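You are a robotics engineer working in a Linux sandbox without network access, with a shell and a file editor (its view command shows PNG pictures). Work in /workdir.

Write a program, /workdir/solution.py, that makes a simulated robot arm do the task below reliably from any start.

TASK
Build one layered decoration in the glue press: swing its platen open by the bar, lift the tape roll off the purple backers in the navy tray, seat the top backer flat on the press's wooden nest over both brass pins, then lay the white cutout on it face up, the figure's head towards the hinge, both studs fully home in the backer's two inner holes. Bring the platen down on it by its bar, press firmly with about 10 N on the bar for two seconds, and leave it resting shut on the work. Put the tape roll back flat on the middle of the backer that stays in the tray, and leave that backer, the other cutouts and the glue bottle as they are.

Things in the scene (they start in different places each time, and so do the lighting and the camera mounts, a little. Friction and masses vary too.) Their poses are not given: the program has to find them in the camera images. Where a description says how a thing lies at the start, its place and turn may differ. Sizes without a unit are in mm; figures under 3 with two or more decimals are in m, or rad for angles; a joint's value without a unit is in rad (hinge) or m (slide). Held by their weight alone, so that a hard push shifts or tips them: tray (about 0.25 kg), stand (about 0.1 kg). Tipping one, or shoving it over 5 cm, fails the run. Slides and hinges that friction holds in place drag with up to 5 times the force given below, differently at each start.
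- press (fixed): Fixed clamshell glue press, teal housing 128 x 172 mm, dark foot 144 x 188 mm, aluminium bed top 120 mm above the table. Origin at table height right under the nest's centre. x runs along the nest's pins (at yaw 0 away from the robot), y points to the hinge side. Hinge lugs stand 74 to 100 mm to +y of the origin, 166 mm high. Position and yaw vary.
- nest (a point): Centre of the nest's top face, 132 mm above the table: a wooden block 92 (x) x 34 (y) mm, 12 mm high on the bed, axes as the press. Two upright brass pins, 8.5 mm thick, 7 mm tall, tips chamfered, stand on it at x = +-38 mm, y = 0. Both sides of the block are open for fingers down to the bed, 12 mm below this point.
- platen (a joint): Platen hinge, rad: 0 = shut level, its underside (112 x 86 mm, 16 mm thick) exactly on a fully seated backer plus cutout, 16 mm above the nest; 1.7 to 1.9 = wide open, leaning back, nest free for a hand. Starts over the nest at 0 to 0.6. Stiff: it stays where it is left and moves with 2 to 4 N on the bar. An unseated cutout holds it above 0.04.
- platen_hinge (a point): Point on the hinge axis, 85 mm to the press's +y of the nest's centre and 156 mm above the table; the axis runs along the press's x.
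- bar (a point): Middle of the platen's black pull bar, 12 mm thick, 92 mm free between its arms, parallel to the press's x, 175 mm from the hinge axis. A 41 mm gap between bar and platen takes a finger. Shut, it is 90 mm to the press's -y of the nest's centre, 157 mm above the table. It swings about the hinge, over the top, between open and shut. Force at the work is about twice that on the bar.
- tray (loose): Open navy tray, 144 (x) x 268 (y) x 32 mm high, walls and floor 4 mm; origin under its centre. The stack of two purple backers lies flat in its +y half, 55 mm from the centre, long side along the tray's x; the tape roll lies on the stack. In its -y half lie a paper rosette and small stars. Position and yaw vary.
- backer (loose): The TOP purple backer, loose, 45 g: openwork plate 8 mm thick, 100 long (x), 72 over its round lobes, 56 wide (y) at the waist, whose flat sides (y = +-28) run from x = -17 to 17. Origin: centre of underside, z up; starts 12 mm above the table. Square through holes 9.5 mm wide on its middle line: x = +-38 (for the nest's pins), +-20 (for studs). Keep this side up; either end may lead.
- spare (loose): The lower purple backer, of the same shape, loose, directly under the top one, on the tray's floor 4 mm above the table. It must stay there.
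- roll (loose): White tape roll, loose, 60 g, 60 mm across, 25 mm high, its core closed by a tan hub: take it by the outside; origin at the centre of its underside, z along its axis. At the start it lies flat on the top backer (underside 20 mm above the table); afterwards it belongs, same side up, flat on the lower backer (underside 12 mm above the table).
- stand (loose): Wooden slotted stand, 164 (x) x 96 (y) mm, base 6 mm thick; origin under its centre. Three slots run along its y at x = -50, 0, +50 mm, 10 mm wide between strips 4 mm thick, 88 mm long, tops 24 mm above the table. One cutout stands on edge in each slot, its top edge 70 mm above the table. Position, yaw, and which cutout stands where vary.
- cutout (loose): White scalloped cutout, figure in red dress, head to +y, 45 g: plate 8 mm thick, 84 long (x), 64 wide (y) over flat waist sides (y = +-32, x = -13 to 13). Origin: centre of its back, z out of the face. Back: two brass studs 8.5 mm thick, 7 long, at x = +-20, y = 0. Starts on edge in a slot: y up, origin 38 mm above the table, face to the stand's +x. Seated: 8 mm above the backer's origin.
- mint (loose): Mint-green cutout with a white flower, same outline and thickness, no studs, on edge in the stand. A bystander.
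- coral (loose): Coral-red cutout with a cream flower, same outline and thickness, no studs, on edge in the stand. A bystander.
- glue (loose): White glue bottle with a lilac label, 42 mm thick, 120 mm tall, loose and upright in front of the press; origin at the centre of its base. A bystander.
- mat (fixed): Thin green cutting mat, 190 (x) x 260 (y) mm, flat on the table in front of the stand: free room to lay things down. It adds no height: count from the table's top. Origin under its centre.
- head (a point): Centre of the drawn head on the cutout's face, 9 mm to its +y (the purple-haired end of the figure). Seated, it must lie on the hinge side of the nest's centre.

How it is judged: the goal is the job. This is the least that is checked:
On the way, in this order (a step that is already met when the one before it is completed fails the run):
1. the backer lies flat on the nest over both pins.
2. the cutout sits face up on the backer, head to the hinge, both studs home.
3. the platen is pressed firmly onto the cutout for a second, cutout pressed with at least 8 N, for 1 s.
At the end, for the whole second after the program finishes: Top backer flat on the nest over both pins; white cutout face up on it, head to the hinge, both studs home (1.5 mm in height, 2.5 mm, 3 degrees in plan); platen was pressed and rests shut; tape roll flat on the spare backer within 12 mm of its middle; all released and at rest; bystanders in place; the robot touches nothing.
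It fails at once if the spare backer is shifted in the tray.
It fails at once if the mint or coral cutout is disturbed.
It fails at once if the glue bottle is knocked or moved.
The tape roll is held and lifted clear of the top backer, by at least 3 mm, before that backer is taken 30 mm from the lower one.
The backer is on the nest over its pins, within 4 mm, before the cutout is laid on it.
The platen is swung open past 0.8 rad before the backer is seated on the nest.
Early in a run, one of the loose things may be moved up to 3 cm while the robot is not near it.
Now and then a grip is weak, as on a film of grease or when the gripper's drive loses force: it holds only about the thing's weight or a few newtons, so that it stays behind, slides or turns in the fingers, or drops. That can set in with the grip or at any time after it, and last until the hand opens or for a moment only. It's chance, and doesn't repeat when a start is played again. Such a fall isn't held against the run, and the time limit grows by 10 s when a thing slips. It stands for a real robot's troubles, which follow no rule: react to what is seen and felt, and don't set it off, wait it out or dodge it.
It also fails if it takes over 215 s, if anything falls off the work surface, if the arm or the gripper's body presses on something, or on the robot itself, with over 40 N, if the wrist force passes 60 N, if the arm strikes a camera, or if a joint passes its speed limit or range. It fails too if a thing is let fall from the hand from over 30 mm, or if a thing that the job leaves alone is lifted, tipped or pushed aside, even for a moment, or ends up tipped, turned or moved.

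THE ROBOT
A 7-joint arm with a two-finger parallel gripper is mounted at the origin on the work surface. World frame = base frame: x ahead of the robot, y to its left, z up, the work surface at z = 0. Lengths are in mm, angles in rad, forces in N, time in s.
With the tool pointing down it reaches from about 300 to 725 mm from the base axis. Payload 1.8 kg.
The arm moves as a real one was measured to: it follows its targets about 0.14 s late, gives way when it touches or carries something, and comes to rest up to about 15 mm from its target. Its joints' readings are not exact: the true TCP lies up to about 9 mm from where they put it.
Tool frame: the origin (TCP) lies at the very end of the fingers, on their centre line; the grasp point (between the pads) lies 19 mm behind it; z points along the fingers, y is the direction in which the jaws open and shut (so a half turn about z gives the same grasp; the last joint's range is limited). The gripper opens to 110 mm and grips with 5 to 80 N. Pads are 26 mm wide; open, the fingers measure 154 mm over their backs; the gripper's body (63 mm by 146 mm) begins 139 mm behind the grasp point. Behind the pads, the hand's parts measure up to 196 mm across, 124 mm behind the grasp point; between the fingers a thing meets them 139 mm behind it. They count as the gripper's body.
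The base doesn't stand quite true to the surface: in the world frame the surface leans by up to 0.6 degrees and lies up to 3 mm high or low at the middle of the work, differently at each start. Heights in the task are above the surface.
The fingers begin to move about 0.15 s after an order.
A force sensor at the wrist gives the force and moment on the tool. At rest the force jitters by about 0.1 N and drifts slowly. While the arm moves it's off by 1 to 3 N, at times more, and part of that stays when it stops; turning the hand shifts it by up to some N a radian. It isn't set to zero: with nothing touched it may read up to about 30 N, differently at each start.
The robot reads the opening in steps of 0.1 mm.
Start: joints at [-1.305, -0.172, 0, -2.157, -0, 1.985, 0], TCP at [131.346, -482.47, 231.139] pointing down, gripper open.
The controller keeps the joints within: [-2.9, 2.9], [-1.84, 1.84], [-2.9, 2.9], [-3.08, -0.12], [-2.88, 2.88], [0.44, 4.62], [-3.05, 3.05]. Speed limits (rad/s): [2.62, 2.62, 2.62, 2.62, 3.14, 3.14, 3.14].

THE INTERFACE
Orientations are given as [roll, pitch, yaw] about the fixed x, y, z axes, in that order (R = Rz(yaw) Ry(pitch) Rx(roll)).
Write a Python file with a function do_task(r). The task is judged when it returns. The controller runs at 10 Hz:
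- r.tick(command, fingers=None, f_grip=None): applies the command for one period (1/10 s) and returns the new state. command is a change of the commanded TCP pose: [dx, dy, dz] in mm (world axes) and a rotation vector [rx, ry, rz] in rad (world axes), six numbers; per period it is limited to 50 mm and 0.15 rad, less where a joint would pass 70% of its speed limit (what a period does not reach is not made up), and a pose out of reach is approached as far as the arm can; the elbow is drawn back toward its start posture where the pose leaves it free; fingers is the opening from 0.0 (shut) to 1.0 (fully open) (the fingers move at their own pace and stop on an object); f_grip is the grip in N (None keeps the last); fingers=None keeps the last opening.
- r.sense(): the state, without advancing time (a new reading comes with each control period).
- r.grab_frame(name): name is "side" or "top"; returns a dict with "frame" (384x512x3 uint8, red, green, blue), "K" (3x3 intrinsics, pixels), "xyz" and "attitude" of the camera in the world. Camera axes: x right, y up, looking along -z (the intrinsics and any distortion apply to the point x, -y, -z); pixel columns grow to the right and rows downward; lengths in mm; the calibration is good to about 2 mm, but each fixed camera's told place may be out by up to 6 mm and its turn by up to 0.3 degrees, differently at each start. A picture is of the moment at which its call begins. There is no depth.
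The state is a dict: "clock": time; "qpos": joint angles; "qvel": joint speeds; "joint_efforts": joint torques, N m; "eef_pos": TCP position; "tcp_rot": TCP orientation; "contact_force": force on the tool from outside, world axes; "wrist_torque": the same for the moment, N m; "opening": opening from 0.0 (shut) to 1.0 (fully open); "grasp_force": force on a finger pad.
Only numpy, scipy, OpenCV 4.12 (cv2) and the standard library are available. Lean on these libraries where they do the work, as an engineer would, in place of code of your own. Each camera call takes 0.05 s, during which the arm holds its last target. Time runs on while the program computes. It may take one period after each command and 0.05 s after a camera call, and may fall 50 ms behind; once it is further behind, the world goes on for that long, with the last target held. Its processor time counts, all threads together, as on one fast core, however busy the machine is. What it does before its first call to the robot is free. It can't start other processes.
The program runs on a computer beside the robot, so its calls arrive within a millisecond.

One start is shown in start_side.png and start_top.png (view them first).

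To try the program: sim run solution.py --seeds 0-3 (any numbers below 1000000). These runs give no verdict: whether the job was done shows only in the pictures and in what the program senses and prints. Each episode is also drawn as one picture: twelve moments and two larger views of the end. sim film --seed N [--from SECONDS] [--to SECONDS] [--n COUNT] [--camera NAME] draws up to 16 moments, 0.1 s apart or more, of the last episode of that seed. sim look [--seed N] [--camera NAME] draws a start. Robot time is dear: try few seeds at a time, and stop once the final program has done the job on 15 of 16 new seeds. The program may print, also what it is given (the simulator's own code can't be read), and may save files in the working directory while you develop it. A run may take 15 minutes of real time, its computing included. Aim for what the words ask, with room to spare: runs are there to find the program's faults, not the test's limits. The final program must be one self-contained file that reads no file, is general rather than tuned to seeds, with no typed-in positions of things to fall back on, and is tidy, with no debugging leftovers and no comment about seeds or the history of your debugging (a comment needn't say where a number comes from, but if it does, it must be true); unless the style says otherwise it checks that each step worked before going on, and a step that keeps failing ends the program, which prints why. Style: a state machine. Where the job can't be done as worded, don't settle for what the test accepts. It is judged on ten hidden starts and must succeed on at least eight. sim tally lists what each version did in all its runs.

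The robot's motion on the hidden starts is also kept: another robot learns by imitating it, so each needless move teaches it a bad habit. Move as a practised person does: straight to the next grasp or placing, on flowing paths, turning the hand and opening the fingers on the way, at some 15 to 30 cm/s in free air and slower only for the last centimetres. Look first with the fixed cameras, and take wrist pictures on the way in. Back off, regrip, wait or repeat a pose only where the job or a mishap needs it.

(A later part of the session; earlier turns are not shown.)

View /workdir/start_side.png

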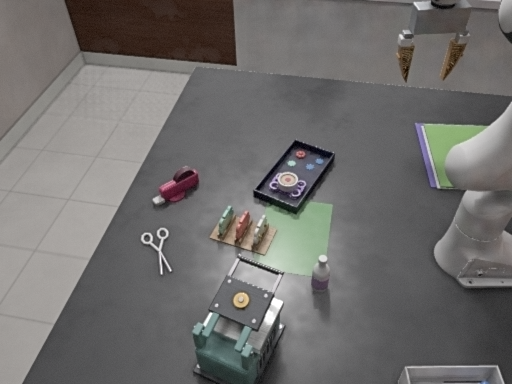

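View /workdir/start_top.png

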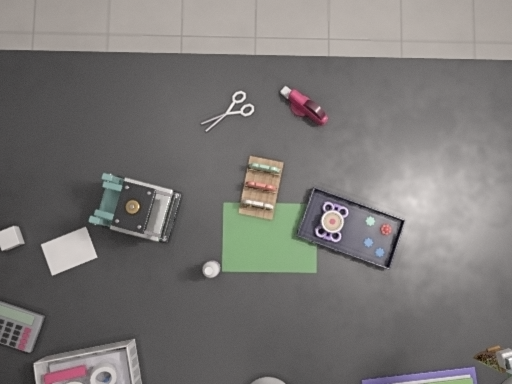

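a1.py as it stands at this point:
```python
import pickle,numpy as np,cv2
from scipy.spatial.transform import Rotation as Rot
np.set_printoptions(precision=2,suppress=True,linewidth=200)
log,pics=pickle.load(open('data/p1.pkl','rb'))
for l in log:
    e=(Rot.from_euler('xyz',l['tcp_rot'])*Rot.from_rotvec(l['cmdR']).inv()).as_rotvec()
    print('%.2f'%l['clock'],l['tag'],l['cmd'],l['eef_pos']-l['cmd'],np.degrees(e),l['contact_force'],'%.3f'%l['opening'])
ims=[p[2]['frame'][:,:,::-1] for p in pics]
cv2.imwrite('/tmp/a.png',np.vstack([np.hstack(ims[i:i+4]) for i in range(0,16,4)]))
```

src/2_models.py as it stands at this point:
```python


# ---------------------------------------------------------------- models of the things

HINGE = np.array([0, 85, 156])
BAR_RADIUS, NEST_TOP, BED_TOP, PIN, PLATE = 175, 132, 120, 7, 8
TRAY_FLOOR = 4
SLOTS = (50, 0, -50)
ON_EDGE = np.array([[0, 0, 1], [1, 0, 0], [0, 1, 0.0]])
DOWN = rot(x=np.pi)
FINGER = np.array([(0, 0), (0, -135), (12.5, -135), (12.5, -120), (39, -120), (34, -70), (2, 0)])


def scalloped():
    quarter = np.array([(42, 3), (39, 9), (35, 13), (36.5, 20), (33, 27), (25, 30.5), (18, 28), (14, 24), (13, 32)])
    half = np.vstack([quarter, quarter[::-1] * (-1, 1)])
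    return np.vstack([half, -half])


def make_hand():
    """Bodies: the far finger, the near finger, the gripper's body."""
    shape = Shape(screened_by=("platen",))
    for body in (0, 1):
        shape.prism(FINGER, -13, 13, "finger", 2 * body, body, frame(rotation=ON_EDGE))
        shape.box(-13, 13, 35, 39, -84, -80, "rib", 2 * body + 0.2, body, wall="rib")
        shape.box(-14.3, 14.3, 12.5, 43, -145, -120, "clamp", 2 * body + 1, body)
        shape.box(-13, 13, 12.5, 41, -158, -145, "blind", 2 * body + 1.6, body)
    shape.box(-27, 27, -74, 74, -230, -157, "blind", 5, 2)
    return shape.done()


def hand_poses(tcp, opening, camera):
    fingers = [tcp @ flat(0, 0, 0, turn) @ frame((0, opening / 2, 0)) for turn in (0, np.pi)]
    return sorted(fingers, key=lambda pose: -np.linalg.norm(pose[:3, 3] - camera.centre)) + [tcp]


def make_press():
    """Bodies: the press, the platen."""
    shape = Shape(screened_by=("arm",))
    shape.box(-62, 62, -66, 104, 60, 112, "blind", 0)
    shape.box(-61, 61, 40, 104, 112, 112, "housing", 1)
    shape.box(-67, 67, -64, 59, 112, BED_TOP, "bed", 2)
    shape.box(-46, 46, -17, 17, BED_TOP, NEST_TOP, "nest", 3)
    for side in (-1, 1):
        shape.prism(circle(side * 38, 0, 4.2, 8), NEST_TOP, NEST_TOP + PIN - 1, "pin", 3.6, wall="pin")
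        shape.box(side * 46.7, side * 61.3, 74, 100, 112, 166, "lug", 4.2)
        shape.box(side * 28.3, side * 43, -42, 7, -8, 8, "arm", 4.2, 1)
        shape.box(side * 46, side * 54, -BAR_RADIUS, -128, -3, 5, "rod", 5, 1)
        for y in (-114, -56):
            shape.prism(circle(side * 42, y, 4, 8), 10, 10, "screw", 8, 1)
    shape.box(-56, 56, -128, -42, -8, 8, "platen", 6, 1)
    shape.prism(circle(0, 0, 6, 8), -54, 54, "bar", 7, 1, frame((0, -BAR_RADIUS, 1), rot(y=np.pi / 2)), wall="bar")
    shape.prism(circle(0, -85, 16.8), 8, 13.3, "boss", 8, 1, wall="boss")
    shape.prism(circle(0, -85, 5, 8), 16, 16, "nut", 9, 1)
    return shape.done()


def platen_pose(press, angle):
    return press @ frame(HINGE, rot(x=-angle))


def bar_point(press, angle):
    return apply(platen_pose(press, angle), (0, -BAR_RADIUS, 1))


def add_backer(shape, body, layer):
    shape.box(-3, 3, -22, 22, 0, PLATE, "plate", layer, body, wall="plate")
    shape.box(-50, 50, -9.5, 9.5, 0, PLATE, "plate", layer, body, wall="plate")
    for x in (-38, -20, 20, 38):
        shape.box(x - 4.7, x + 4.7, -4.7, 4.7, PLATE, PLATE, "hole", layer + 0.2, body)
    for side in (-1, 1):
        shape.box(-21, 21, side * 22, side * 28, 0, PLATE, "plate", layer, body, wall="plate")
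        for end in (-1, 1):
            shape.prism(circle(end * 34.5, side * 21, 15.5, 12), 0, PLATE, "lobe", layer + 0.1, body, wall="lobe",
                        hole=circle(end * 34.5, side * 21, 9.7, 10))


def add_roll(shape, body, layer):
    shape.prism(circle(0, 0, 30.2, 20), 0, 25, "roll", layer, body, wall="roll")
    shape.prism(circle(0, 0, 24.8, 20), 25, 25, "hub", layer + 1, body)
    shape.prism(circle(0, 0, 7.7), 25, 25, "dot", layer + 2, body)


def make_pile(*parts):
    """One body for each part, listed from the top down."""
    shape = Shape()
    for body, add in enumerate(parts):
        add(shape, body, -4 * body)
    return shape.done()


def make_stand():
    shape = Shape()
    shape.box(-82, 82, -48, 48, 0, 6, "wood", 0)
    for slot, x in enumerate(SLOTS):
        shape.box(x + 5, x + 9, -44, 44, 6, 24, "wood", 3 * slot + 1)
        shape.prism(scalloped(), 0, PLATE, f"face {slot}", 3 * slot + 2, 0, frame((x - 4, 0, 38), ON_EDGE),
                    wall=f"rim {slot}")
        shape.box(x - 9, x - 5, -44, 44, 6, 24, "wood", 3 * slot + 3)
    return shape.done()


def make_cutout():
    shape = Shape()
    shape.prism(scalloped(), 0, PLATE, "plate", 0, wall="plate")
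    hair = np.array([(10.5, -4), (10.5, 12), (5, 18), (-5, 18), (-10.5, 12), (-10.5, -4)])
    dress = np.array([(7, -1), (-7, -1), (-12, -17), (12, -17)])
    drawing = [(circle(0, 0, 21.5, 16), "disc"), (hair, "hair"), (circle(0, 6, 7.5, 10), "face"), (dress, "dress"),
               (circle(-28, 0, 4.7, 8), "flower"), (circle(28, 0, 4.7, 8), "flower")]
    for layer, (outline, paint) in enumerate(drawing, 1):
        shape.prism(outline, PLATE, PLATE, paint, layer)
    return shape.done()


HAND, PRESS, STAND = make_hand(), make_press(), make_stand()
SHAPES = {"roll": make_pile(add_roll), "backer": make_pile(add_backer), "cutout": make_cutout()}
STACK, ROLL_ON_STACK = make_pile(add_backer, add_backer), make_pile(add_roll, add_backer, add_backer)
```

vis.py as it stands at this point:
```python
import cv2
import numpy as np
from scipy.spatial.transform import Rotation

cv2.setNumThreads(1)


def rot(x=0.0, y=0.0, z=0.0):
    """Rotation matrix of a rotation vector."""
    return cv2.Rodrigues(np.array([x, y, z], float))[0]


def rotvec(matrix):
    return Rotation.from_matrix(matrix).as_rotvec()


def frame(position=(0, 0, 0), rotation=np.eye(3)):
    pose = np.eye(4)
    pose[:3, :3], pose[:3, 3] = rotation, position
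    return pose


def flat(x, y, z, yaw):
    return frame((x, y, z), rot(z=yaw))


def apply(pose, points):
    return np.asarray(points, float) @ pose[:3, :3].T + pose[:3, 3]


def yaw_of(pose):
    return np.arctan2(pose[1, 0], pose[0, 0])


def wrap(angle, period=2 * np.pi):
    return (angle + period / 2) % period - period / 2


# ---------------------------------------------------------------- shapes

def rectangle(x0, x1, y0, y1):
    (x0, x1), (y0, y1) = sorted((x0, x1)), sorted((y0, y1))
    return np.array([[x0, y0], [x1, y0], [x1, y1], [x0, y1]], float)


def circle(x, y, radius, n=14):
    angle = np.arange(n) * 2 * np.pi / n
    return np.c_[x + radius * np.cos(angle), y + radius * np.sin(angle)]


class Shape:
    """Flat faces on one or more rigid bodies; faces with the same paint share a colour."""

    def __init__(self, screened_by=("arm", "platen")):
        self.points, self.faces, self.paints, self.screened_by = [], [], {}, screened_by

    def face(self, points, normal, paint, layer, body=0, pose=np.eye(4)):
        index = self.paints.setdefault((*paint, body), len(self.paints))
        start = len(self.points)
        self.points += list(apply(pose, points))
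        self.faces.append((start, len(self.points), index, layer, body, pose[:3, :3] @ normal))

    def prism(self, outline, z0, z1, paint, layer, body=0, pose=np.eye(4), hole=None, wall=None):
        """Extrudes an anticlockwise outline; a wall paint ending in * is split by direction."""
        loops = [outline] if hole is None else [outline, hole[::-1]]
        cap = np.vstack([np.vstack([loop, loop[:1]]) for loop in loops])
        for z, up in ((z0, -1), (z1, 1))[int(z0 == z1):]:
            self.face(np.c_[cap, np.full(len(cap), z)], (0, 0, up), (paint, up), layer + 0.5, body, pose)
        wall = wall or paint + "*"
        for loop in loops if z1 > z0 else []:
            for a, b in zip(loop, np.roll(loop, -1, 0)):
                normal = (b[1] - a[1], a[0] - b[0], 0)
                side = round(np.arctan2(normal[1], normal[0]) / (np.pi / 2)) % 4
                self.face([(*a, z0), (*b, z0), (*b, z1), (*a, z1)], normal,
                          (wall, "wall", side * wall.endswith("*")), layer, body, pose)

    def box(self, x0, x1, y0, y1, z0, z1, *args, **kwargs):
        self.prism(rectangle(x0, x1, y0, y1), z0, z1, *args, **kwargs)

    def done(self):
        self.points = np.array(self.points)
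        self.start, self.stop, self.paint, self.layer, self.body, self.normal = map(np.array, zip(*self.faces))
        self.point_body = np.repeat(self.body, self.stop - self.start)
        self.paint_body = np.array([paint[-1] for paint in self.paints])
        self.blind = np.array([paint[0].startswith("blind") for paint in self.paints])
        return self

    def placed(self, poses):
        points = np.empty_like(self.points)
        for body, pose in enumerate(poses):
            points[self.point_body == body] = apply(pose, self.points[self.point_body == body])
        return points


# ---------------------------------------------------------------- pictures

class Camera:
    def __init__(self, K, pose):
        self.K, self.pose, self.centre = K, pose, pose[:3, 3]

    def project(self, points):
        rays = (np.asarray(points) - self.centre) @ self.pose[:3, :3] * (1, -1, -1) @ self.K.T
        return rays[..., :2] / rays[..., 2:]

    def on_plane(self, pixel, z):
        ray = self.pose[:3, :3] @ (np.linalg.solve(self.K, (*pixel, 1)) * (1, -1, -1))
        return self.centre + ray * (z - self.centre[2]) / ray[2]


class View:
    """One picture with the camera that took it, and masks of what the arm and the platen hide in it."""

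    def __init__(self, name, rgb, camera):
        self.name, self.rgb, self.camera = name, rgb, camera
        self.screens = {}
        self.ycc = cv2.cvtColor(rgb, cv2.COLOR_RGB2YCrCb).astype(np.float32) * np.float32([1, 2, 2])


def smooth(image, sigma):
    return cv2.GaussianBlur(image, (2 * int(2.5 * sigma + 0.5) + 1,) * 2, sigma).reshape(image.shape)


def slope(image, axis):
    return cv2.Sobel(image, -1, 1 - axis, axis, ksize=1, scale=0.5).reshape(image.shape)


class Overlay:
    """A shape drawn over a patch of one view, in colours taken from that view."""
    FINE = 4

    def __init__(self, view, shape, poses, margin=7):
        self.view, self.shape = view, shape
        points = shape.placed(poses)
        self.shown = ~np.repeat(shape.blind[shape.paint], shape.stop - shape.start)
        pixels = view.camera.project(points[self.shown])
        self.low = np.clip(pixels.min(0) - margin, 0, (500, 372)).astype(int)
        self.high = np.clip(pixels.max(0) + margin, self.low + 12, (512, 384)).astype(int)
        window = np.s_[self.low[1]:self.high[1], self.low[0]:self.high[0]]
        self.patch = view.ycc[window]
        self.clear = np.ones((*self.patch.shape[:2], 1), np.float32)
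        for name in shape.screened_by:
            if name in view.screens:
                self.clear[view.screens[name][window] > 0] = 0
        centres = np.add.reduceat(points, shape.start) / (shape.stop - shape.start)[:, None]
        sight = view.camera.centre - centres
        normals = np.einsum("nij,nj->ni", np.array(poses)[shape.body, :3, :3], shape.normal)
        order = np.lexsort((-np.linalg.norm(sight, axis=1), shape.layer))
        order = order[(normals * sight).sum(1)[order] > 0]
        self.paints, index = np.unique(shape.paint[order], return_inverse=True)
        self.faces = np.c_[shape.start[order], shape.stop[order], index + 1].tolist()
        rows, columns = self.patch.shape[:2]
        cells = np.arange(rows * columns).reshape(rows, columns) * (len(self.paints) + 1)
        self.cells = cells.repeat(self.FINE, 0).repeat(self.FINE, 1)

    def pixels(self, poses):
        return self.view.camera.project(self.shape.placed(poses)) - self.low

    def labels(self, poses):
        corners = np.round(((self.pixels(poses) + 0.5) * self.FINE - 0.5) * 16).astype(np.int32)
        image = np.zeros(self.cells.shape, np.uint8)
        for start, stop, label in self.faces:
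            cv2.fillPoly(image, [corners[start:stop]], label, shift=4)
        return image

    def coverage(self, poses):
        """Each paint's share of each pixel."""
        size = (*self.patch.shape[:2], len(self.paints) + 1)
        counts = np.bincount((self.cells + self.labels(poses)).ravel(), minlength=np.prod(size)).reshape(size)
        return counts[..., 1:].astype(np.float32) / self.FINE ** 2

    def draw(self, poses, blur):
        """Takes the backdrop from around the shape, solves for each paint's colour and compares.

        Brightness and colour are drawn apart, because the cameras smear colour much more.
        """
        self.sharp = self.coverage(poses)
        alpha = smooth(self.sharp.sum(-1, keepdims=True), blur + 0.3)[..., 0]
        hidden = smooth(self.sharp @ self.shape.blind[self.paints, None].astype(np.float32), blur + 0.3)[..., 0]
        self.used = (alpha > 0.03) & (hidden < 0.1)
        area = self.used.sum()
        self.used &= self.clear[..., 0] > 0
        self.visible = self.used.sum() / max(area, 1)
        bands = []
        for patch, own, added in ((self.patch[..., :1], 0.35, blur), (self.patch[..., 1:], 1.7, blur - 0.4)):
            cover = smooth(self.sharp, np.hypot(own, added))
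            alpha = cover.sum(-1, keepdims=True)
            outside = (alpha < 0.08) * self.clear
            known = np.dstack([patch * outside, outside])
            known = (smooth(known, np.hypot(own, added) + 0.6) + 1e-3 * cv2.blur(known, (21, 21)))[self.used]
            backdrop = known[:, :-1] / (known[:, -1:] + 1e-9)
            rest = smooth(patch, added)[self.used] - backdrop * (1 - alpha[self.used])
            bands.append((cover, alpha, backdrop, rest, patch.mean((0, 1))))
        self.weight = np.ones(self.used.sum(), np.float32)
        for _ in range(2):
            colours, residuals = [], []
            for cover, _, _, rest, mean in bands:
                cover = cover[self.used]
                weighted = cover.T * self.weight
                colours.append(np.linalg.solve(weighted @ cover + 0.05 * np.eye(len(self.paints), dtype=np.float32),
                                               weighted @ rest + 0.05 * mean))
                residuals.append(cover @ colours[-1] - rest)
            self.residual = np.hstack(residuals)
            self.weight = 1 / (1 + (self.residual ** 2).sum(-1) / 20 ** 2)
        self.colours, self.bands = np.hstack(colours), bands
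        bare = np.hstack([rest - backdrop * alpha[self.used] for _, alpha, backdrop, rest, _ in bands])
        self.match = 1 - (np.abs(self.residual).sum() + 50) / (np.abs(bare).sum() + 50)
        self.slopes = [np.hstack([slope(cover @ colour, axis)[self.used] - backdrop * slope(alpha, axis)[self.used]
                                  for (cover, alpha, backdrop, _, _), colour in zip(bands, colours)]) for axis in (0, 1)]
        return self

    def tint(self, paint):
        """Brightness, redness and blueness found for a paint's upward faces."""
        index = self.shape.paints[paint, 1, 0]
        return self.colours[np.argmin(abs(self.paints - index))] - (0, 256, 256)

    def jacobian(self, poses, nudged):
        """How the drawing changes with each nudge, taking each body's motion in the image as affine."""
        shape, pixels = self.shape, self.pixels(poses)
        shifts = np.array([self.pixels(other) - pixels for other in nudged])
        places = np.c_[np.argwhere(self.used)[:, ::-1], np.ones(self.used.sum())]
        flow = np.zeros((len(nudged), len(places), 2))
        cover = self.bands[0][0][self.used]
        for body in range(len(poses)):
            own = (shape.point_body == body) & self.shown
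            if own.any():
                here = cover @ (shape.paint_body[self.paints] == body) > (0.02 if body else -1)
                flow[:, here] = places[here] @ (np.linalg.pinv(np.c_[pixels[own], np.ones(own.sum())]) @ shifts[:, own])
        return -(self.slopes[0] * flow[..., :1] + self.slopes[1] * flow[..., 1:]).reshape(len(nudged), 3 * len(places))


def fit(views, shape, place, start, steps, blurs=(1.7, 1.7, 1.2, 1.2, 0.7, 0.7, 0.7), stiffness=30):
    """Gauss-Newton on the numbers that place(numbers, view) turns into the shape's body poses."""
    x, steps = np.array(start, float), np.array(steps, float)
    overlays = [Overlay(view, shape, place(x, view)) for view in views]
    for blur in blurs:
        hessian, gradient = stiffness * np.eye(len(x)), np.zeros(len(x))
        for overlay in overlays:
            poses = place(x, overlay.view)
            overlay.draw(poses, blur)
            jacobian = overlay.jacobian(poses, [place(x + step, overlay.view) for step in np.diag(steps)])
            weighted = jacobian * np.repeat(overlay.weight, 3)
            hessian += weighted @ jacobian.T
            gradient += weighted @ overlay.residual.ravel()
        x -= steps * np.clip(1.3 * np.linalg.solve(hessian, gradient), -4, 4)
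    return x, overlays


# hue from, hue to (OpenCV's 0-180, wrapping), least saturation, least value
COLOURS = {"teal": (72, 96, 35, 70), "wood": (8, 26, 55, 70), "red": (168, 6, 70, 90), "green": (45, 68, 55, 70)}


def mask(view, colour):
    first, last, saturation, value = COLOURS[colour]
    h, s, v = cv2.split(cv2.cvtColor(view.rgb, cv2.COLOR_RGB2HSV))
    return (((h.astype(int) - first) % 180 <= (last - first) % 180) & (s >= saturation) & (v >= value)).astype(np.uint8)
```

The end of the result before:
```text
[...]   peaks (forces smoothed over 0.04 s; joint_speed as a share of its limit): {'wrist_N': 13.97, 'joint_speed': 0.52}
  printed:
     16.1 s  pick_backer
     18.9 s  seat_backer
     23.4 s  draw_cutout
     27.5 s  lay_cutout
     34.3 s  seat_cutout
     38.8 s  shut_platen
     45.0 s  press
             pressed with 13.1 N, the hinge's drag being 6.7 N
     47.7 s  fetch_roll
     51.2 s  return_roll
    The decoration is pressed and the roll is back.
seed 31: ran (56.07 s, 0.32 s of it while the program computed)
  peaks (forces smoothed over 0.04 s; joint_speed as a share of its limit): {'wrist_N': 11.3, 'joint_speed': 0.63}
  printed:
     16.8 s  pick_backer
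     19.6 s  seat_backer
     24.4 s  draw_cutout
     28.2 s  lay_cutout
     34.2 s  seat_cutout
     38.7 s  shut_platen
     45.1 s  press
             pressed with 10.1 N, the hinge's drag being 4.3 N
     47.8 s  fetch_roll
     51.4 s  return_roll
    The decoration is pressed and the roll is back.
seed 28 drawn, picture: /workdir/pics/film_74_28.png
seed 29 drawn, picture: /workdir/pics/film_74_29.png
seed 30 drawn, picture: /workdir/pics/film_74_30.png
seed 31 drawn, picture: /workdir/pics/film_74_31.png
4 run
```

```bash
cd /workdir && sed -n 1,205p src/4_scene.py; cat sv.py; ls data | head -80; cat probe2.py
```

View /workdir/pics/film_74_29.png

```text


# ---------------------------------------------------------------- finding things

PLANAR, GOOD_MATCH = (1, 1, 0.02), 0.62
HALF_TURN = np.arange(-np.pi / 2, np.pi / 2, 0.15)
BACKER_PATCH = [(rectangle(-50, 50, -34, 34), 1)]
THICKNESS = {"roll": 25, "backer": PLATE, "cutout": PLATE}


def blobs(binary, least, most=np.inf):
    """Pixel lists of the connected regions, largest first."""
    _, labels, stats, _ = cv2.connectedComponentsWithStats(binary)
    return [np.argwhere(labels[y:y + height, x:x + width] == i)[:, ::-1] + (x, y)
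            for i in 1 + np.argsort(-stats[1:, 4]) for x, y, width, height, area in [stats[i]] if least <= area <= most]


def footprint(view, pixels, z):
    """Pose (x along the longer side) and size of the least rectangle around pixels that lie at height z."""
    hull = cv2.convexHull(pixels.astype(np.int32))[:, 0]
    centre, size, angle = cv2.minAreaRect(np.float32([view.camera.on_plane(pixel, z)[:2] for pixel in hull]))
    return flat(*centre, 0, wrap(np.radians(angle) + np.pi / 2 * (size[0] < size[1]), np.pi)), sorted(size)[::-1]


def find_board(top, binary, size, z, name):
    """Pose of the region whose footprint is nearest to a size."""
    boards = [(np.abs(np.subtract(found, size)).sum(), pose)
              for pose, found in (footprint(top, blob, z) for blob in blobs(binary, 800))]
    misfit, pose = min(boards, key=lambda board: board[0], default=(np.inf, None))
    print(name, "misfit", round(misfit))  # DEV
    if misfit > 0.25 * sum(size):
        raise Mishap(f"the {name} is not in sight", "survey")
    return pose


def sample(image, pixels):
    pixels = np.clip(np.round(pixels).astype(int), 0, (511, 383))
    return image[pixels[..., 1], pixels[..., 0]]


def paint_over(image, camera, points, value=1):
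    cv2.fillConvexPoly(image, cv2.convexHull(np.round(camera.project(points)).astype(np.int32)), value)


def corners(*ranges):
    return np.array(np.meshgrid(*ranges)).reshape(len(ranges), -1).T


def purple(view, against_backdrop=False):
    """0 to 1; a green backdrop bleeds into thin things, which `against_backdrop` makes up for."""
    r, g, b = cv2.split(smooth(view.rgb, 0.8).astype(np.float32))
    excess = np.minimum(r, 3 * b - 2 * r) - g
    if against_backdrop:
        excess += 0.5 * cv2.medianBlur(np.clip(g - r, 0, 255).astype(np.uint8), 51)
    return np.clip((excess - 4) / (0.06 * b + 3), 0, 1) * view.in_reach


def wooden(view):
    """Mask of what is warm in colour, with narrow gaps closed."""
    brightness, redness, blueness = cv2.split(view.ycc - np.float32([0, 256, 256]))
    warm = view.in_reach * ((redness - blueness > 0.17 * brightness + 3) & (blueness < -8) & (redness > 2))
    return cv2.morphologyEx(warm, cv2.MORPH_CLOSE, np.ones((9, 9)))


def best_match(view, feature, patches, z, near=None):
    """Slides and turns (outline, value) patches over a feature map; returns the best pose and score (at most 1)."""
    camera = view.camera
    home = camera.on_plane((256, 192), z) if near is None else np.array([*near[:2], z])
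    anchor = camera.project(home)
    low, high = ((0, 0), (512, 384)) if near is None else (anchor - 20, anchor + 20)
    (x0, y0), (x1, y1) = np.clip([low, high], 0, (512, 384)).astype(int)
    window = np.pad(feature, 32)[y0:y1 + 64, x0:x1 + 64]
    best = (-np.inf, None)
    for yaw in HALF_TURN:
        template = np.zeros((65, 65), np.float32)
        for outline, value in patches:
            pixels = camera.project(apply(flat(*home, yaw), np.c_[outline, np.zeros(len(outline))])) - anchor + 32
            cv2.fillPoly(template, [np.round(pixels * 16).astype(np.int32)], value, shift=4)
        scores = cv2.matchTemplate(window, 2 * template - cv2.dilate(template, np.ones((7, 7))), cv2.TM_CCORR)
        _, score, _, (u, v) = cv2.minMaxLoc(scores / template.sum())
        if score > best[0]:
            best = score, flat(*camera.on_plane((x0 + u, y0 + v), z), yaw)
    return best[1], best[0]


def nudged(pose, x):
    """The pose shifted by x[0], x[1] and turned about the vertical by x[2]."""
    return moved(pose, np.array([x[0], x[1], 0, 0, 0, x[2]]))


def resemblance(thing, overlay):
    """How well an overlay explains its view, or 0 if the colours found are not the thing's."""
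    if overlay.visible < 0.25:
        return 0.0
    if thing == "roll":
        right = overlay.tint("dot")[1] > overlay.tint("roll")[1] + 25 and overlay.tint("roll")[0] > 130
    elif thing == "backer":
        right = overlay.tint("plate")[2] > 14 and overlay.tint("plate")[1] > 4
    else:
        plate = overlay.tint("plate")
        right = (plate[0] > 110 and abs(plate[1]) < 20
                 and (not overlay.shows("dress") or overlay.tint("dress")[1] > plate[1] + 25)
                 and (not overlay.shows("hair") or overlay.tint("hair")[0] < plate[0] - 15))
    return max(overlay.match, 0.0) * right


class Scene:
    """What the cameras show."""

    def __init__(self, robot, calibration, arm):
        self.robot, self.known, self.arm = robot, calibration, arm
        self.platen = self.slot = self.mat = self.glue = None

    def look(self, *names):
        views = []
        for name in names or ("side", "top"):
            shot = self.robot.grab_frame(name)
            self.arm.time += PERIOD / 2
            attitude = Rotation.from_euler("xyz", shot["attitude"]).as_matrix()
            self.known.told[name] = np.array(shot["K"]), frame(shot["xyz"], attitude)
            views.append(View(name, np.ascontiguousarray(shot["frame"]), self.known.camera(name)))
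            self.screen(views[-1])
            DEV.view(views[-1], self)  # DEV
        return views

    def screen(self, view):
        """Marks what the arm, the open platen and the glue bottle hide."""
        camera, links, tcp = view.camera, joint_frames(self.arm.q), self.known.tcp(self.arm.q)
        arm = view.screens["arm"] = np.zeros((384, 512), np.uint8)
        shoulder, elbow, wrist, knuckle = links[[0, 3, 4, 6], :3, 3]
        aside, tool = wrist + 85 * links[4, :3, 1], tcp[:3, 2]
        for a, b, radius in ((shoulder, elbow, 80), (elbow, wrist, 62), ((elbow + wrist) / 2, aside, 48),
                             (aside, knuckle, 55), (knuckle - 45 * tool, knuckle + 70 * tool, 52)):
            ball = np.c_[circle(0, 0, radius, 10), np.zeros(10)] @ camera.pose[:3, :3].T
            paint_over(arm, camera, np.vstack([a + ball, b + ball]))
        paint_over(arm, camera, apply(tcp, corners((-27, 27), (-76, 76), (-235, -155))))
        paint_over(arm, camera, apply(tcp @ flat(0, 0, 0, np.pi / 4), corners((0, 105), (-38, 38), (-290, -240))))
        outline = np.array([(x, y, z) for x in (-15, 15) for y, z in [*FINGER, (43, -120), (43, -150)]])
        for finger in hand_poses(tcp, self.arm.opening, camera)[:2]:
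            paint_over(arm, camera, apply(finger, outline))
        view.screens["arm"] = cv2.dilate(arm, np.ones((3, 3)))
        if self.platen is not None and self.platen > 1.2:
            platen = view.screens["platen"] = np.zeros_like(arm)
            pose = platen_pose(self.known.pose("press"), self.platen)
            paint_over(platen, camera, apply(pose, corners((-58, 58), (-185, 0), (-11, 11))))
        if self.glue is not None:
            glue = view.screens["glue"] = np.zeros_like(arm)
            rings = [np.c_[circle(*self.glue, radius), np.full(14, z)] for radius, z in ((25, 0), (25, 85), (14, 122))]
            paint_over(glue, camera, np.vstack(rings))

    def fit_level(self, view, shape, guess, below=()):
        """Slides and turns a shape, with copies of it at the heights `below`, onto one view."""
        def place(x, _):
            return [raised(nudged(guess, x), height) for height in (0, *below)]

        for _ in range(4):
            x, (overlay,) = fit([view], shape, place, (0, 0, 0), PLANAR, self.arm.pulse)
            DEV.show([overlay], place, x)  # DEV
            guess = nudged(guess, x)
            if abs(x[:2]).max() < 3.5 and (abs(x[2]) < 0.07 or shape is SHAPES["roll"]):
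                break
        return guess, overlay

    def record(self, thing, sightings, height, fresh=True):
        """Files a thing's (view, pose) sightings; `height` is where on the thing the fits are centred."""
        first = sightings[0][1]
        turns = [wrap(yaw_of(pose) - yaw_of(first)) for _, pose in sightings]
        weights = [3 if view.name == "top" else 1 for view, _ in sightings]
        turn = np.average(turns, weights=weights)
        if fresh:
            self.known.put(thing, nudged(first, (0, 0, turn)))
        else:
            old, share = self.known.poses[thing], sum(weights) / (sum(weights) + 4)
            self.known.poses[thing] = nudged(old, (0, 0, share * wrap(yaw_of(first) + turn - yaw_of(old))))
        print(thing, [(view.name, pose[:3, 3].round(1), round(yaw_of(pose), 3)) for view, pose in sightings])  # DEV
        for view, pose in sightings:
            self.known.saw_thing(thing, view, pose, height)

    def find_press(self, views):
        """Starts from the brass boss, with the turn and platen angle that best explain the screws and lugs."""
        screws = corners((-42, 42), (-114, -56), (10,))
        clues = []
        for view in views:
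            teal = mask(view, "teal")
            discs = [blob for blob in blobs(mask(view, "brass"), 30) if np.ptp(blob, axis=0).max() < 24]
            if not discs:
                raise Mishap("the press is not in sight", "survey")
            dots = cv2.morphologyEx(view.ycc[..., 0], cv2.MORPH_TOPHAT, np.ones((7, 7)))
            clues.append(([(disc.min(0) + disc.max(0)) / 2 for disc in discs], smooth(dots, 1.2), teal * 30.0))
        guesses = []
        for yaw, angle in corners(np.arange(-0.8, 0.8, 0.06), np.arange(0, 0.65, 0.1)):
            press = flat(0, 0, 0, yaw)
            platen = platen_pose(press, angle)
            centre = apply(platen, (0, -85, 13))
            points = np.vstack([apply(platen, screws), apply(press, [(54, 87, 166), (-54, 87, 166)])])
            options = []
            for view, (discs, dots, teal) in zip(views, clues):
                places = np.array([view.camera.on_plane(disc, centre[2]) - centre for disc in discs])
                pixels = view.camera.project(points + places[:, None])
                options.append(zip(sample(dots, pixels[:, :4]).sum(1) + sample(teal, pixels[:, 4:]).sum(1), places))
            guesses += [(a_score + b_score - 5 * max(np.linalg.norm(a - b) - 25, 0), *a[:2], *b[:2], yaw, angle)
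                        for (a_score, a), (b_score, b) in product(*options)]
        self.record("press", self.fit_press(views, max(guesses)[1:]), 150)

    def fit_press(self, views, start):
import devsol as S,glob,pickle,io,contextlib,types,re
from devsol import *
from dev import sheet
ims=[]
for f in sorted(glob.glob('data/start_*.pkl')):
    s,fr=pickle.load(open(f,'rb'));r=types.SimpleNamespace(sense=lambda:s,grab_frame=lambda n:fr[n][0]);j=Job(r);o=io.StringIO()
    with contextlib.redirect_stdout(o):
        T=time.process_time();j.survey();T=time.process_time()-T;k=j.known;sc=j.scene
        roll=k.pose('roll');k.put('roll',flat(*j.parking_spot(yaw_of(k.pose('spare'))-.5),0));p=j.laying_place()
    t=re.sub(r'np.float..|array|[()]','',o.getvalue());g=lambda n:' '.join(re.findall(n+r' (.*)',t))
    print(f[-10:-4],'pl',g('platen'),'|st %.2f'%float(g('stack')),'|mis',g('misfit'),'|red',g('redness'),'|gl',g('glue')[:18],'|park',g('  park'),'|lay',re.sub(' +',' ',g('  lay')),'|upd',np.abs(np.array([x.split() for x in re.findall(r'update \[(.*?)\]',t)],float)).max(1)[[1,3,5]],'%.2f'%T)
    cam=k.camera('top');im=cv2.resize(fr['top'][0]['frame'][...,::-1],None,fx=1.25,fy=1.25)
    def poly(P,c):cv2.polylines(im,[(cam.project(P)*1.25).astype(np.int32)],True,c,1)
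    R=lambda T,a,b,z:apply(T,np.c_[rectangle(-a,a,-b,b),np.full(4,z)])
    poly(R(k.pose('press'),46,17,132),(0,255,255));poly(bar_point(k.pose('press'),sc.platen)+np.c_[circle(0,0,8),np.zeros(14)],(0,0,255));poly(R(j.tray(),72,134,28),(0,255,255));poly(R(k.pose('stand')@frame((sc.slot,0,0)),12,50,50),(255,0,0));poly(np.c_[circle(*sc.glue,28),np.full(14,90)],(0,0,255));poly(R(p,42,32,0),(255,255,255));poly(apply(k.pose('roll'),np.c_[circle(0,0,30),np.zeros(14)]),(255,255,255));poly(apply(roll,np.c_[circle(0,0,33),np.full(14,25)]),(0,255,0))
    ims.append(im[140:370,90:550])
sheet(ims,W=1840)
p1.pkl
r0.pkl
r1.pkl
r10.pkl
r11.pkl
r12.pkl
r13.pkl
r14.pkl
r15.pkl
r16.pkl
r17.pkl
r2.pkl
r3.pkl
r4.pkl
r5.pkl
r6.pkl
r7.pkl
r8.pkl
r9.pkl
start_1799216056629129902.pkl
start_1799216057049615040.pkl
start_1799216058090326273.pkl
start_1799216058473878145.pkl
start_1799216061776845145.pkl
start_1799216063075397920.pkl
start_1799216064390702212.pkl
start_1799216064659251046.pkl
start_421146.pkl
start_424166.pkl
start_427082.pkl
start_427473.pkl
start_427586.pkl
start_431188.pkl
start_432621.pkl
start_434370.pkl
start_434913.pkl
start_436931.pkl
start_437353.pkl
start_438332.pkl
start_439077.pkl
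start_439643.pkl
start_441605.pkl
start_447898.pkl
start_451452.pkl
start_454474.pkl
start_455198.pkl
start_459274.pkl
start_459422.pkl
start_459909.pkl
start_464644.pkl
start_465025.pkl
import pickle
def do_task(r):
    s=r.sense();fr={n:[r.grab_frame(n)] for n in('side','top')}
    pickle.dump((s,fr),open('/workdir/data/start_%d.pkl'%round(fr['top'][0]['xyz'][0]*1000),'wb'))
```

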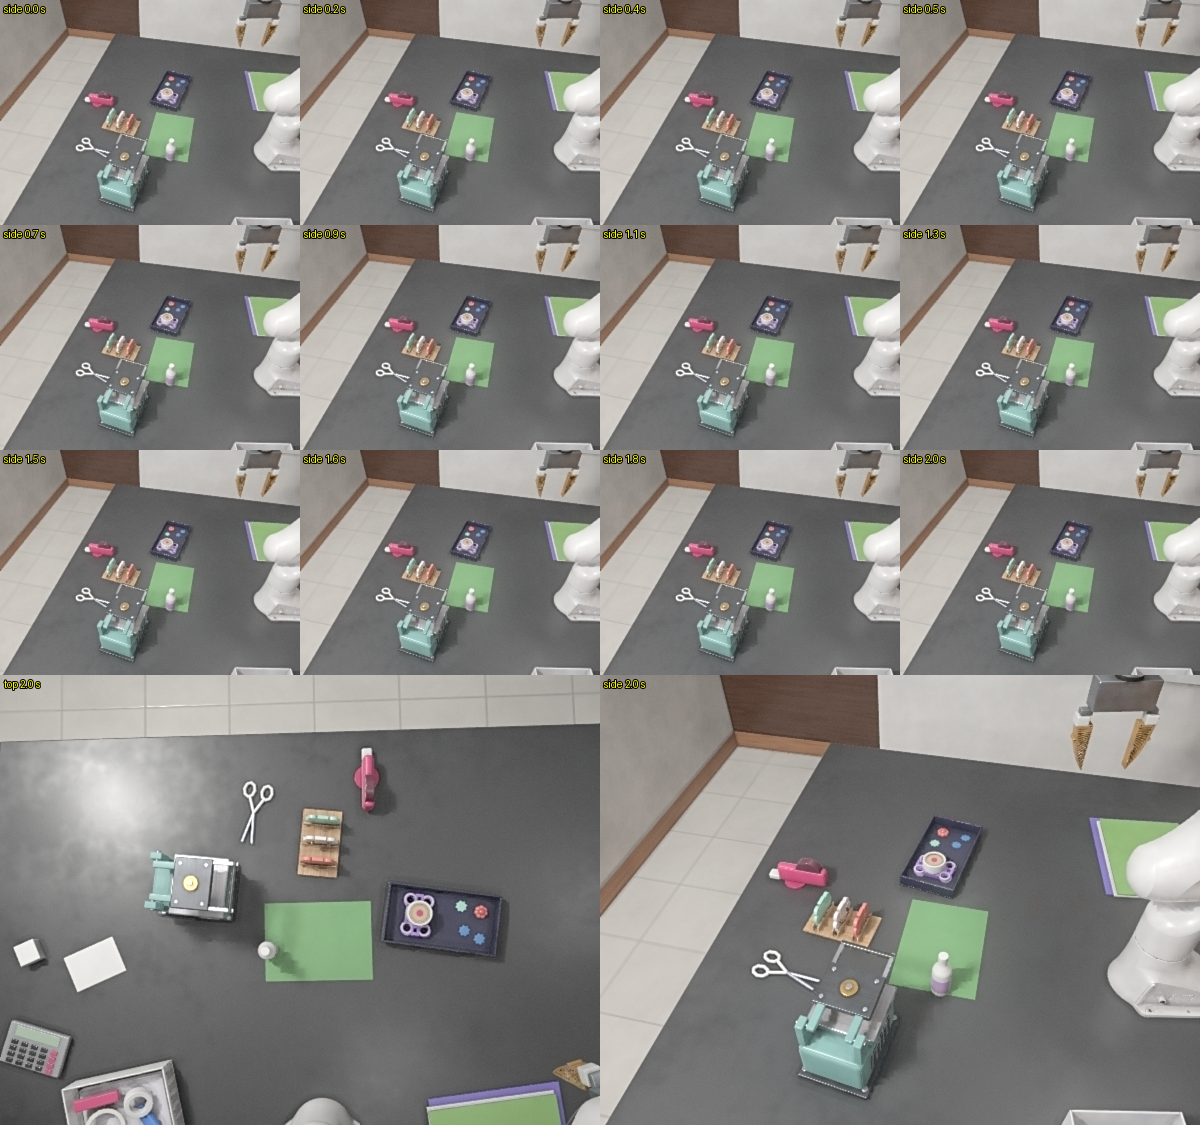

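```bash
cd /workdir && ls data/start_* > /tmp/before; sim run probe2.py --seeds 29 | tail -3; ls data/start_* | diff /tmp/before -; grep -n "COLOURS\|def mask" -A14 src/1_vis.py | head -70; grep -n "PRESS" -B2 -A32 src/2_models.py | head -120
```

```text
seed 29: ran (1.4 s)
  peaks (forces smoothed over 0.04 s; joint_speed as a share of its limit): {'wrist_N': 0.04, 'joint_speed': 0.0}
1 run
30a31
> data/start_460441.pkl
268:COLOURS = {"teal": (72, 96, 35, 70), "brass": (8, 26, 55, 70), "red": (168, 6, 70, 90), "green": (45, 68, 55, 70)}
269-
270-
271:def mask(view, colour):
272:    first, last, saturation, value = COLOURS[colour]
273-    h, s, v = cv2.split(cv2.cvtColor(view.rgb, cv2.COLOR_RGB2HSV))
274-    return view.in_reach * (((h.astype(int) - first) % 180 <= (last - first) % 180) & (s >= saturation) & (v >= value))
113-
114-
115:HAND, PRESS, STAND = make_hand(), make_press(), make_stand()
116-SHAPES = {"roll": make_pile(add_roll), "backer": make_pile(add_backer), "cutout": make_cutout()}
117-STACK, ROLL_ON_STACK = make_pile(add_backer, add_backer), make_pile(add_roll, add_backer, add_backer)
```

```bash
cd /workdir && cat > boss.py <<'EOF'
import devsol as S,glob,pickle,io,contextlib,types
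from devsol import *
ims=[]
for f in sorted(glob.glob('data/start_*.pkl')):
    s,fr=pickle.load(open(f,'rb'));r=types.SimpleNamespace(sense=lambda:s,grab_frame=lambda n:fr[n][0]);j=Job(r)
    with contextlib.redirect_stdout(io.StringIO()):
        views=j.scene.look()
        try: j.scene.find_press(views); P=apply(platen_pose(j.known.pose('press'),j.scene.platen),(0,-85,13))
        except Mishap: P=None
    row=[];o=f[-10:-4]
    for v in views:
        u=v.camera.project(P) if P is not None else {'top':(163,178),'side':(212,267)}[v.name]
        u=np.round(u).astype(int);c=v.rgb[u[1]-12:u[1]+13,u[0]-12:u[0]+13]
        ring=np.round(circle(12,12,5,20)).astype(int);hsv=cv2.cvtColor(c,cv2.COLOR_RGB2HSV)
        o+='  %s hsv %s ycc %s n=%d'%(v.name,np.median(hsv[ring[:,1],ring[:,0]],0),np.median(v.ycc[u[1]-12:u[1]+13,u[0]-12:u[0]+13][ring[:,1],ring[:,0]],0).round(),mask(v,'brass')[u[1]-12:u[1]+13,u[0]-12:u[0]+13].sum())
        row.append(cv2.resize(c[...,::-1],(100,100)))
    print(o);ims.append(np.hstack(row))
while len(ims)%6:ims.append(ims[0]*0)
cv2.imwrite('/tmp/a.png',np.vstack([np.hstack(ims[i:i+6]) for i in range(0,len(ims),6)]))
EOF
python3 boss.py; grep -n "def make_press" -A32 src/2_models.py; grep -n "class View" -A16 src/1_vis.py; sed -n 254,345p src/4_scene.py
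```

```text
129902  side hsv [ 17.   84.5 211.5] ycc [184. 293. 207.] n=244  top hsv [ 17.  77. 160.] ycc [142. 281. 223.] n=176
615040  side hsv [ 18.   84.5 223. ] ycc [200. 293. 200.] n=264  top hsv [ 18.  74. 170.] ycc [154. 278. 223.] n=176
326273  side hsv [ 17.  80. 212.] ycc [186. 293. 206.] n=224  top hsv [ 18.  61. 255.] ycc [231. 285. 210.] n=167
878145  side hsv [ 19.   86.  227.5] ycc [201. 294. 199.] n=243  top hsv [ 18.   66.5 237. ] ycc [212. 288. 209.] n=163
845145  side hsv [ 18.   89.  216.5] ycc [190. 293. 202.] n=261  top hsv [ 17.   75.5 131.5] ycc [118. 275. 229.] n=121
397920  side hsv [ 19.   91.5 229.5] ycc [202. 295. 195.] n=268  top hsv [ 19.   66.5 153.5] ycc [142. 276. 224.] n=115
702212  side hsv [ 19.  68. 255.] ycc [230. 288. 203.] n=221  top hsv [ 18.   67.5 173.5] ycc [158. 280. 222.] n=170
251046  side hsv [ 20.   80.5 243. ] ycc [222. 290. 193.] n=220  top hsv [ 18.   69.5 119.5] ycc [108. 273. 229.] n=117
421146  side hsv [ 18.   82.5 218.5] ycc [196. 292. 203.] n=268  top hsv [ 17.   82.5 153. ] ycc [136. 278. 225.] n=172
424166  side hsv [ 19.   79.5 221. ] ycc [196. 288. 204.] n=216  top hsv [ 20.5  52.5 255. ] ycc [240. 274. 216.] n=73
427082  side hsv [ 18.   76.5 144.5] ycc [128. 270. 233.] n=232  top hsv [17. 63. 46.] ycc [ 40. 265. 244.] n=118
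427473  side hsv [ 19.   76.5 225.5] ycc [205. 286. 205.] n=206  top hsv [ 19.   59.5 224. ] ycc [205. 281. 218.] n=131
427586  side hsv [ 19.  100.5 177.5] ycc [155. 288. 206.] n=263  top hsv [ 17.   75.  154.5] ycc [136. 281. 221.] n=140
431188  side hsv [ 18.  87. 219.] ycc [194. 292. 201.] n=237  top hsv [ 17.   60.  130.5] ycc [119. 274. 230.] n=116
432621  side hsv [ 19.   60.5 207.5] ycc [190. 280. 217.] n=195  top hsv [ 19.  63. 176.] ycc [158. 277. 220.] n=152
434370  side hsv [ 19.   67.5 213.5] ycc [192. 282. 214.] n=241  top hsv [17.5 75.5 87. ] ycc [ 78. 269. 236.] n=120
434913  side hsv [ 18.  65. 159.] ycc [138. 284. 216.] n=190  top hsv [ 16.   75.  170.5] ycc [150. 283. 223.] n=187
436931  side hsv [ 26.5  54.5 254. ] ycc [243. 268. 211.] n=93  top hsv [ 19.   71.5 136.5] ycc [123. 270. 231.] n=156
437353  side hsv [ 19.5  79.  195. ] ycc [174. 284. 209.] n=210  top hsv [ 18.  69. 200.] ycc [178. 282. 217.] n=152
438332  side hsv [ 18.  69. 202.] ycc [181. 284. 216.] n=247  top hsv [ 17.   60.5 114. ] ycc [101. 273. 233.] n=165
439077  side hsv [ 19.   81.  227.5] ycc [204. 290. 200.] n=238  top hsv [ 18.   70.  167.5] ycc [151. 278. 224.] n=179
439643  side hsv [ 19.   80.5 243. ] ycc [216. 294. 198.] n=220  top hsv [ 19.   72.5 227. ] ycc [204. 286. 209.] n=201
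441605  side hsv [ 19.   74.5 252. ] ycc [227. 289. 200.] n=175  top hsv [ 18.   67.5 202. ] ycc [184. 284. 215.] n=171
447898  side hsv [ 25.5  54.  254.5] ycc [242. 269. 212.] n=72  top hsv [ 17.  74. 181.] ycc [163. 283. 222.] n=185
451452  side hsv [ 20.  69. 253.] ycc [232. 286. 205.] n=153  top hsv [ 17.   74.5 186.5] ycc [166. 284. 216.] n=183
454474  side hsv [ 17.  68. 194.] ycc [174. 285. 215.] n=214  top hsv [ 16.   72.5 210. ] ycc [182. 289. 215.] n=184
455198  side hsv [ 20.   68.5 225.5] ycc [206. 284. 207.] n=175  top hsv [ 18.   58.  212.5] ycc [192. 280. 220.] n=122
459274  side hsv [ 20.   78.  229.5] ycc [208. 288. 205.] n=264  top hsv [ 18.  64. 178.] ycc [162. 278. 224.] n=166
459422  side hsv [ 19.   87.5 196. ] ycc [175. 287. 208.] n=236  top hsv [ 19.   68.5 152. ] ycc [138. 275. 225.] n=153
459909  side hsv [ 18.  76. 253.] ycc [224. 294. 199.] n=210  top hsv [ 16.   70.5 198.5] ycc [178. 284. 220.] n=149
460441  side hsv [ 18.5  64.  173. ] ycc [154. 276. 225.] n=202  top hsv [ 26.   42.  223.5] ycc [211. 264. 222.] n=32
464644  side hsv [ 20.5  71.5 255. ] ycc [233. 286. 198.] n=162  top hsv [ 17.   74.5 198. ] ycc [178. 286. 215.] n=184
465025  side hsv [ 19.   92.5 180. ] ycc [158. 286. 208.] n=260  top hsv [ 17.  91. 132.] ycc [116. 277. 227.] n=134
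37:def make_press():
38-    """Bodies: the press, the platen."""
39-    shape = Shape(screened_by=("arm",))
40-    shape.box(-62, 62, -66, 104, 60, 112, "blind", 0)
41-    shape.box(-61, 61, 40, 104, 112, 112, "housing", 1)
42-    shape.box(-67, 67, -64, 59, 112, BED_TOP, "bed", 2)
43-    shape.box(-46, 46, -17, 17, BED_TOP, NEST_TOP, "nest", 3)
44-    for side in (-1, 1):
45-        shape.prism(circle(side * 38, 0, 4.2, 8), NEST_TOP, NEST_TOP + PIN - 1, "pin", 3.6, wall="pin")
46-        shape.box(side * 46.7, side * 61.3, 74, 100, 112, 166, "lug", 4.2)
47-        shape.box(side * 28.3, side * 43, -42, 7, -8, 8, "arm", 4.2, 1)
48-        shape.box(side * 46, side * 54, -BAR_RADIUS, -128, -3, 5, "rod", 5, 1)
49-        for y in (-114, -56):
50-            shape.prism(circle(side * 42, y, 4, 8), 10, 10, "screw", 8, 1)
51-    shape.box(-56, 56, -128, -42, -8, 8, "platen", 6, 1)
52-    shape.prism(circle(0, 0, 6, 8), -54, 54, "bar", 7, 1, frame((0, -BAR_RADIUS, 1), rot(y=np.pi / 2)), wall="bar")
53-    shape.prism(circle(0, -85, 16.8), 8, 13.3, "boss", 8, 1, wall="boss")
54-    shape.prism(circle(0, -85, 5, 8), 16, 16, "nut", 9, 1)
55-    return shape.done()
56-
57-
58-def platen_pose(press, angle):
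59-    return press @ frame(HINGE, rot(x=-angle))
60-
61-
62-def bar_point(press, angle):
63-    return apply(platen_pose(press, angle), (0, -BAR_RADIUS, 1))
64-
65-
66-def add_backer(shape, body, layer):
67-    shape.box(-3, 3, -22, 22, 0, PLATE, "plate", layer, body, wall="plate")
68-    shape.box(-50, 50, -9.5, 9.5, 0, PLATE, "plate", layer, body, wall="plate")
69-    for x in (-38, -20, 20, 38):
116:class View:
117-    """One picture with the camera that took it, and masks of what the arm and the platen hide in it."""
118-
119-    def __init__(self, name, rgb, camera):
120-        self.name, self.rgb, self.camera = name, rgb, camera
121-        self.screens = {}
122-        self.in_reach = np.zeros(rgb.shape[:2], np.uint8)
123-        for radius, value in ((850, 1), (260, 0)):
124-            ring = camera.project(np.c_[circle(0, 0, radius, 40), np.full(40, 40)])
125-            cv2.fillPoly(self.in_reach, [np.round(ring).astype(np.int32)], value)
126-        self.ycc = cv2.cvtColor(rgb, cv2.COLOR_RGB2YCrCb).astype(np.float32) * np.float32([1, 2, 2])
127-
128-
129-def smooth(image, sigma):
130-    return cv2.GaussianBlur(image, (2 * int(2.5 * sigma + 0.5) + 1,) * 2, sigma).reshape(image.shape)
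131-
132-

    def follow_spare(self, top):
        """Finds the bare lower backer again, should the tray have been shifted."""
        spare = self.known.pose("spare")
        guess, _ = best_match(top, purple(top), BACKER_PATCH, spare[2, 3] + PLATE, spare[:3, 3])
        if np.linalg.norm(between(spare, guess)[:2]) > 6:
            sightings = self.follow("backer", [top], raised(guess, -PLATE))
            if sightings:
                self.record("spare", sightings, PLATE)

    def find_stand(self, top):
        """The stand, and the slot of the white cutout, which is less red than coral and more so than mint."""
        stand, _ = self.fit_level(top, STAND, find_board(top, wooden(top), (164, 96), 6, "stand"))
        edge = corners((-2, 0, 2), range(-30, 31, 5), (60,))
        redness = [sample(top.ycc[..., 1], top.camera.project(apply(stand, edge + (x, 0, 0)))).mean() for x in SLOTS]
        self.slot = SLOTS[np.argsort(redness)[1]]
        print('redness', np.sort(redness).round() - 256, round(_.match, 2))  # DEV
        self.record("stand", [(top, stand)], 35)

    def follow_stand(self, view, reach=0):
        """Finds the stand again in one view, up to `reach` mm from where it was."""
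        stand = self.known.pose("stand")
        if reach:
            feature = wooden(view) & (1 - view.screens["arm"])
            board = apply(stand, corners(range(-80, 81, 8), range(-46, 47, 7), (6,)))
            shifts = corners(range(-reach, reach + 1, 3), range(-reach, reach + 1, 3), (0,))
            scores = sample(feature, view.camera.project(board + shifts[:, None])).mean(1)
            stand = nudged(stand, shifts[np.argmax(scores - 1e-3 * np.linalg.norm(shifts, axis=1))])
        stand, overlay = self.fit_level(view, STAND, stand)
        print("follow stand", between(self.known.pose("stand"), stand).round(3), round(overlay.match, 2), round(overlay.visible, 2))  # DEV
        if overlay.visible > 0.5:
            self.record("stand", [(view, stand)], 35, np.linalg.norm(between(self.known.pose("stand"), stand)[:2]) > 6)

    def slot_is_filled(self):
        """Whether the side view shows the white cutout's top rim in its slot, rather than the wood behind it."""
        view, = self.look("side")
        rim = view.camera.project(apply(self.known.pose("stand"), corners((self.slot,), range(-12, 13, 4), (70,))))
        colours = sample(view.ycc, rim)[sample(view.screens["arm"], rim) == 0]
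        return len(colours) > 1 and np.median((colours[:, 1] - colours[:, 2]) / colours[:, 0]) < 0.15

    def find_mat(self, top):
        self.mat = find_board(top, mask(top, "green"), (260, 190), 0, "mat")

    def find_glue(self, views):
        """Looks for a round white thing with a white cap and a lilac label: near its last place, or around the mat."""
        side, top = views
        centre, reach = (self.mat[:2, 3], 260) if self.glue is None else (self.glue, 40)
        grid = centre + corners(range(-reach, reach + 1, 4), range(-reach, reach + 1, 4))
        grid = grid[np.linalg.norm(grid - self.known.pose("spare")[:2, 3], axis=1) > 120]

        def at(view, image, z):
            return np.maximum(sample(image, view.camera.project(np.c_[grid, np.full(len(grid), z)])), 0)

        white = top.ycc[..., 0] - np.abs(top.ycc[..., 1:] - 256).sum(-1)
        score = (at(top, cv2.blur(white, (11, 11)) - cv2.blur(white, (27, 27)), 85)
                 * at(side, cv2.blur(side.ycc[..., 0], (5, 5)) - cv2.blur(side.ycc[..., 0], (21, 21)), 115)
                 * (0.05 + at(side, cv2.blur(purple(side), (9, 7)), 20)))
        self.glue = grid[np.argmax(score)]
        print("glue", self.glue.round(), score.max())  # DEV

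    def sight_hand(self):
        """Finds the fingers in the side view and corrects the calibration by them; returns the view."""
        q, opening = self.arm.q, self.arm.opening
        view, = self.look("side")
        tcp = self.known.tcp(q)

        def place(x, _):
            return hand_poses(frame(tcp[:3, 3] + view.camera.pose[:3, :2] @ x, tcp[:3, :3]), opening, view.camera)

        x, (overlay,) = fit([view], HAND, place, (0, 0), (1, 1), self.arm.pulse)
        DEV.show([overlay], place, x)  # DEV
        print("hand", tcp[:3, 3].round(), x.round(1), round(overlay.match, 2), round(overlay.visible, 2))  # DEV
        if overlay.match > 0.5:
            self.known.saw_hand(q, view, place(x, view)[-1])
        return view

    def sight_held(self, thing, in_hand):
        """Finds the held part in the side view and corrects the calibration's height by it.

        Returns how far the part lies along the pads from where it was thought to.
        """
        q = self.arm.q
        view, = self.look("side")
        tcp = self.known.tcp(q)

        def hand(x):
            return frame(tcp[:3, 3] + view.camera.pose[:3, 1] * x[1], tcp[:3, :3])

        def place(x, _):
            return [hand(x) @ frame((x[0], 0, 0)) @ in_hand]

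        x, (overlay,) = fit([view], SHAPES[thing], place, (0, 0), (1, 1), self.arm.pulse)
```

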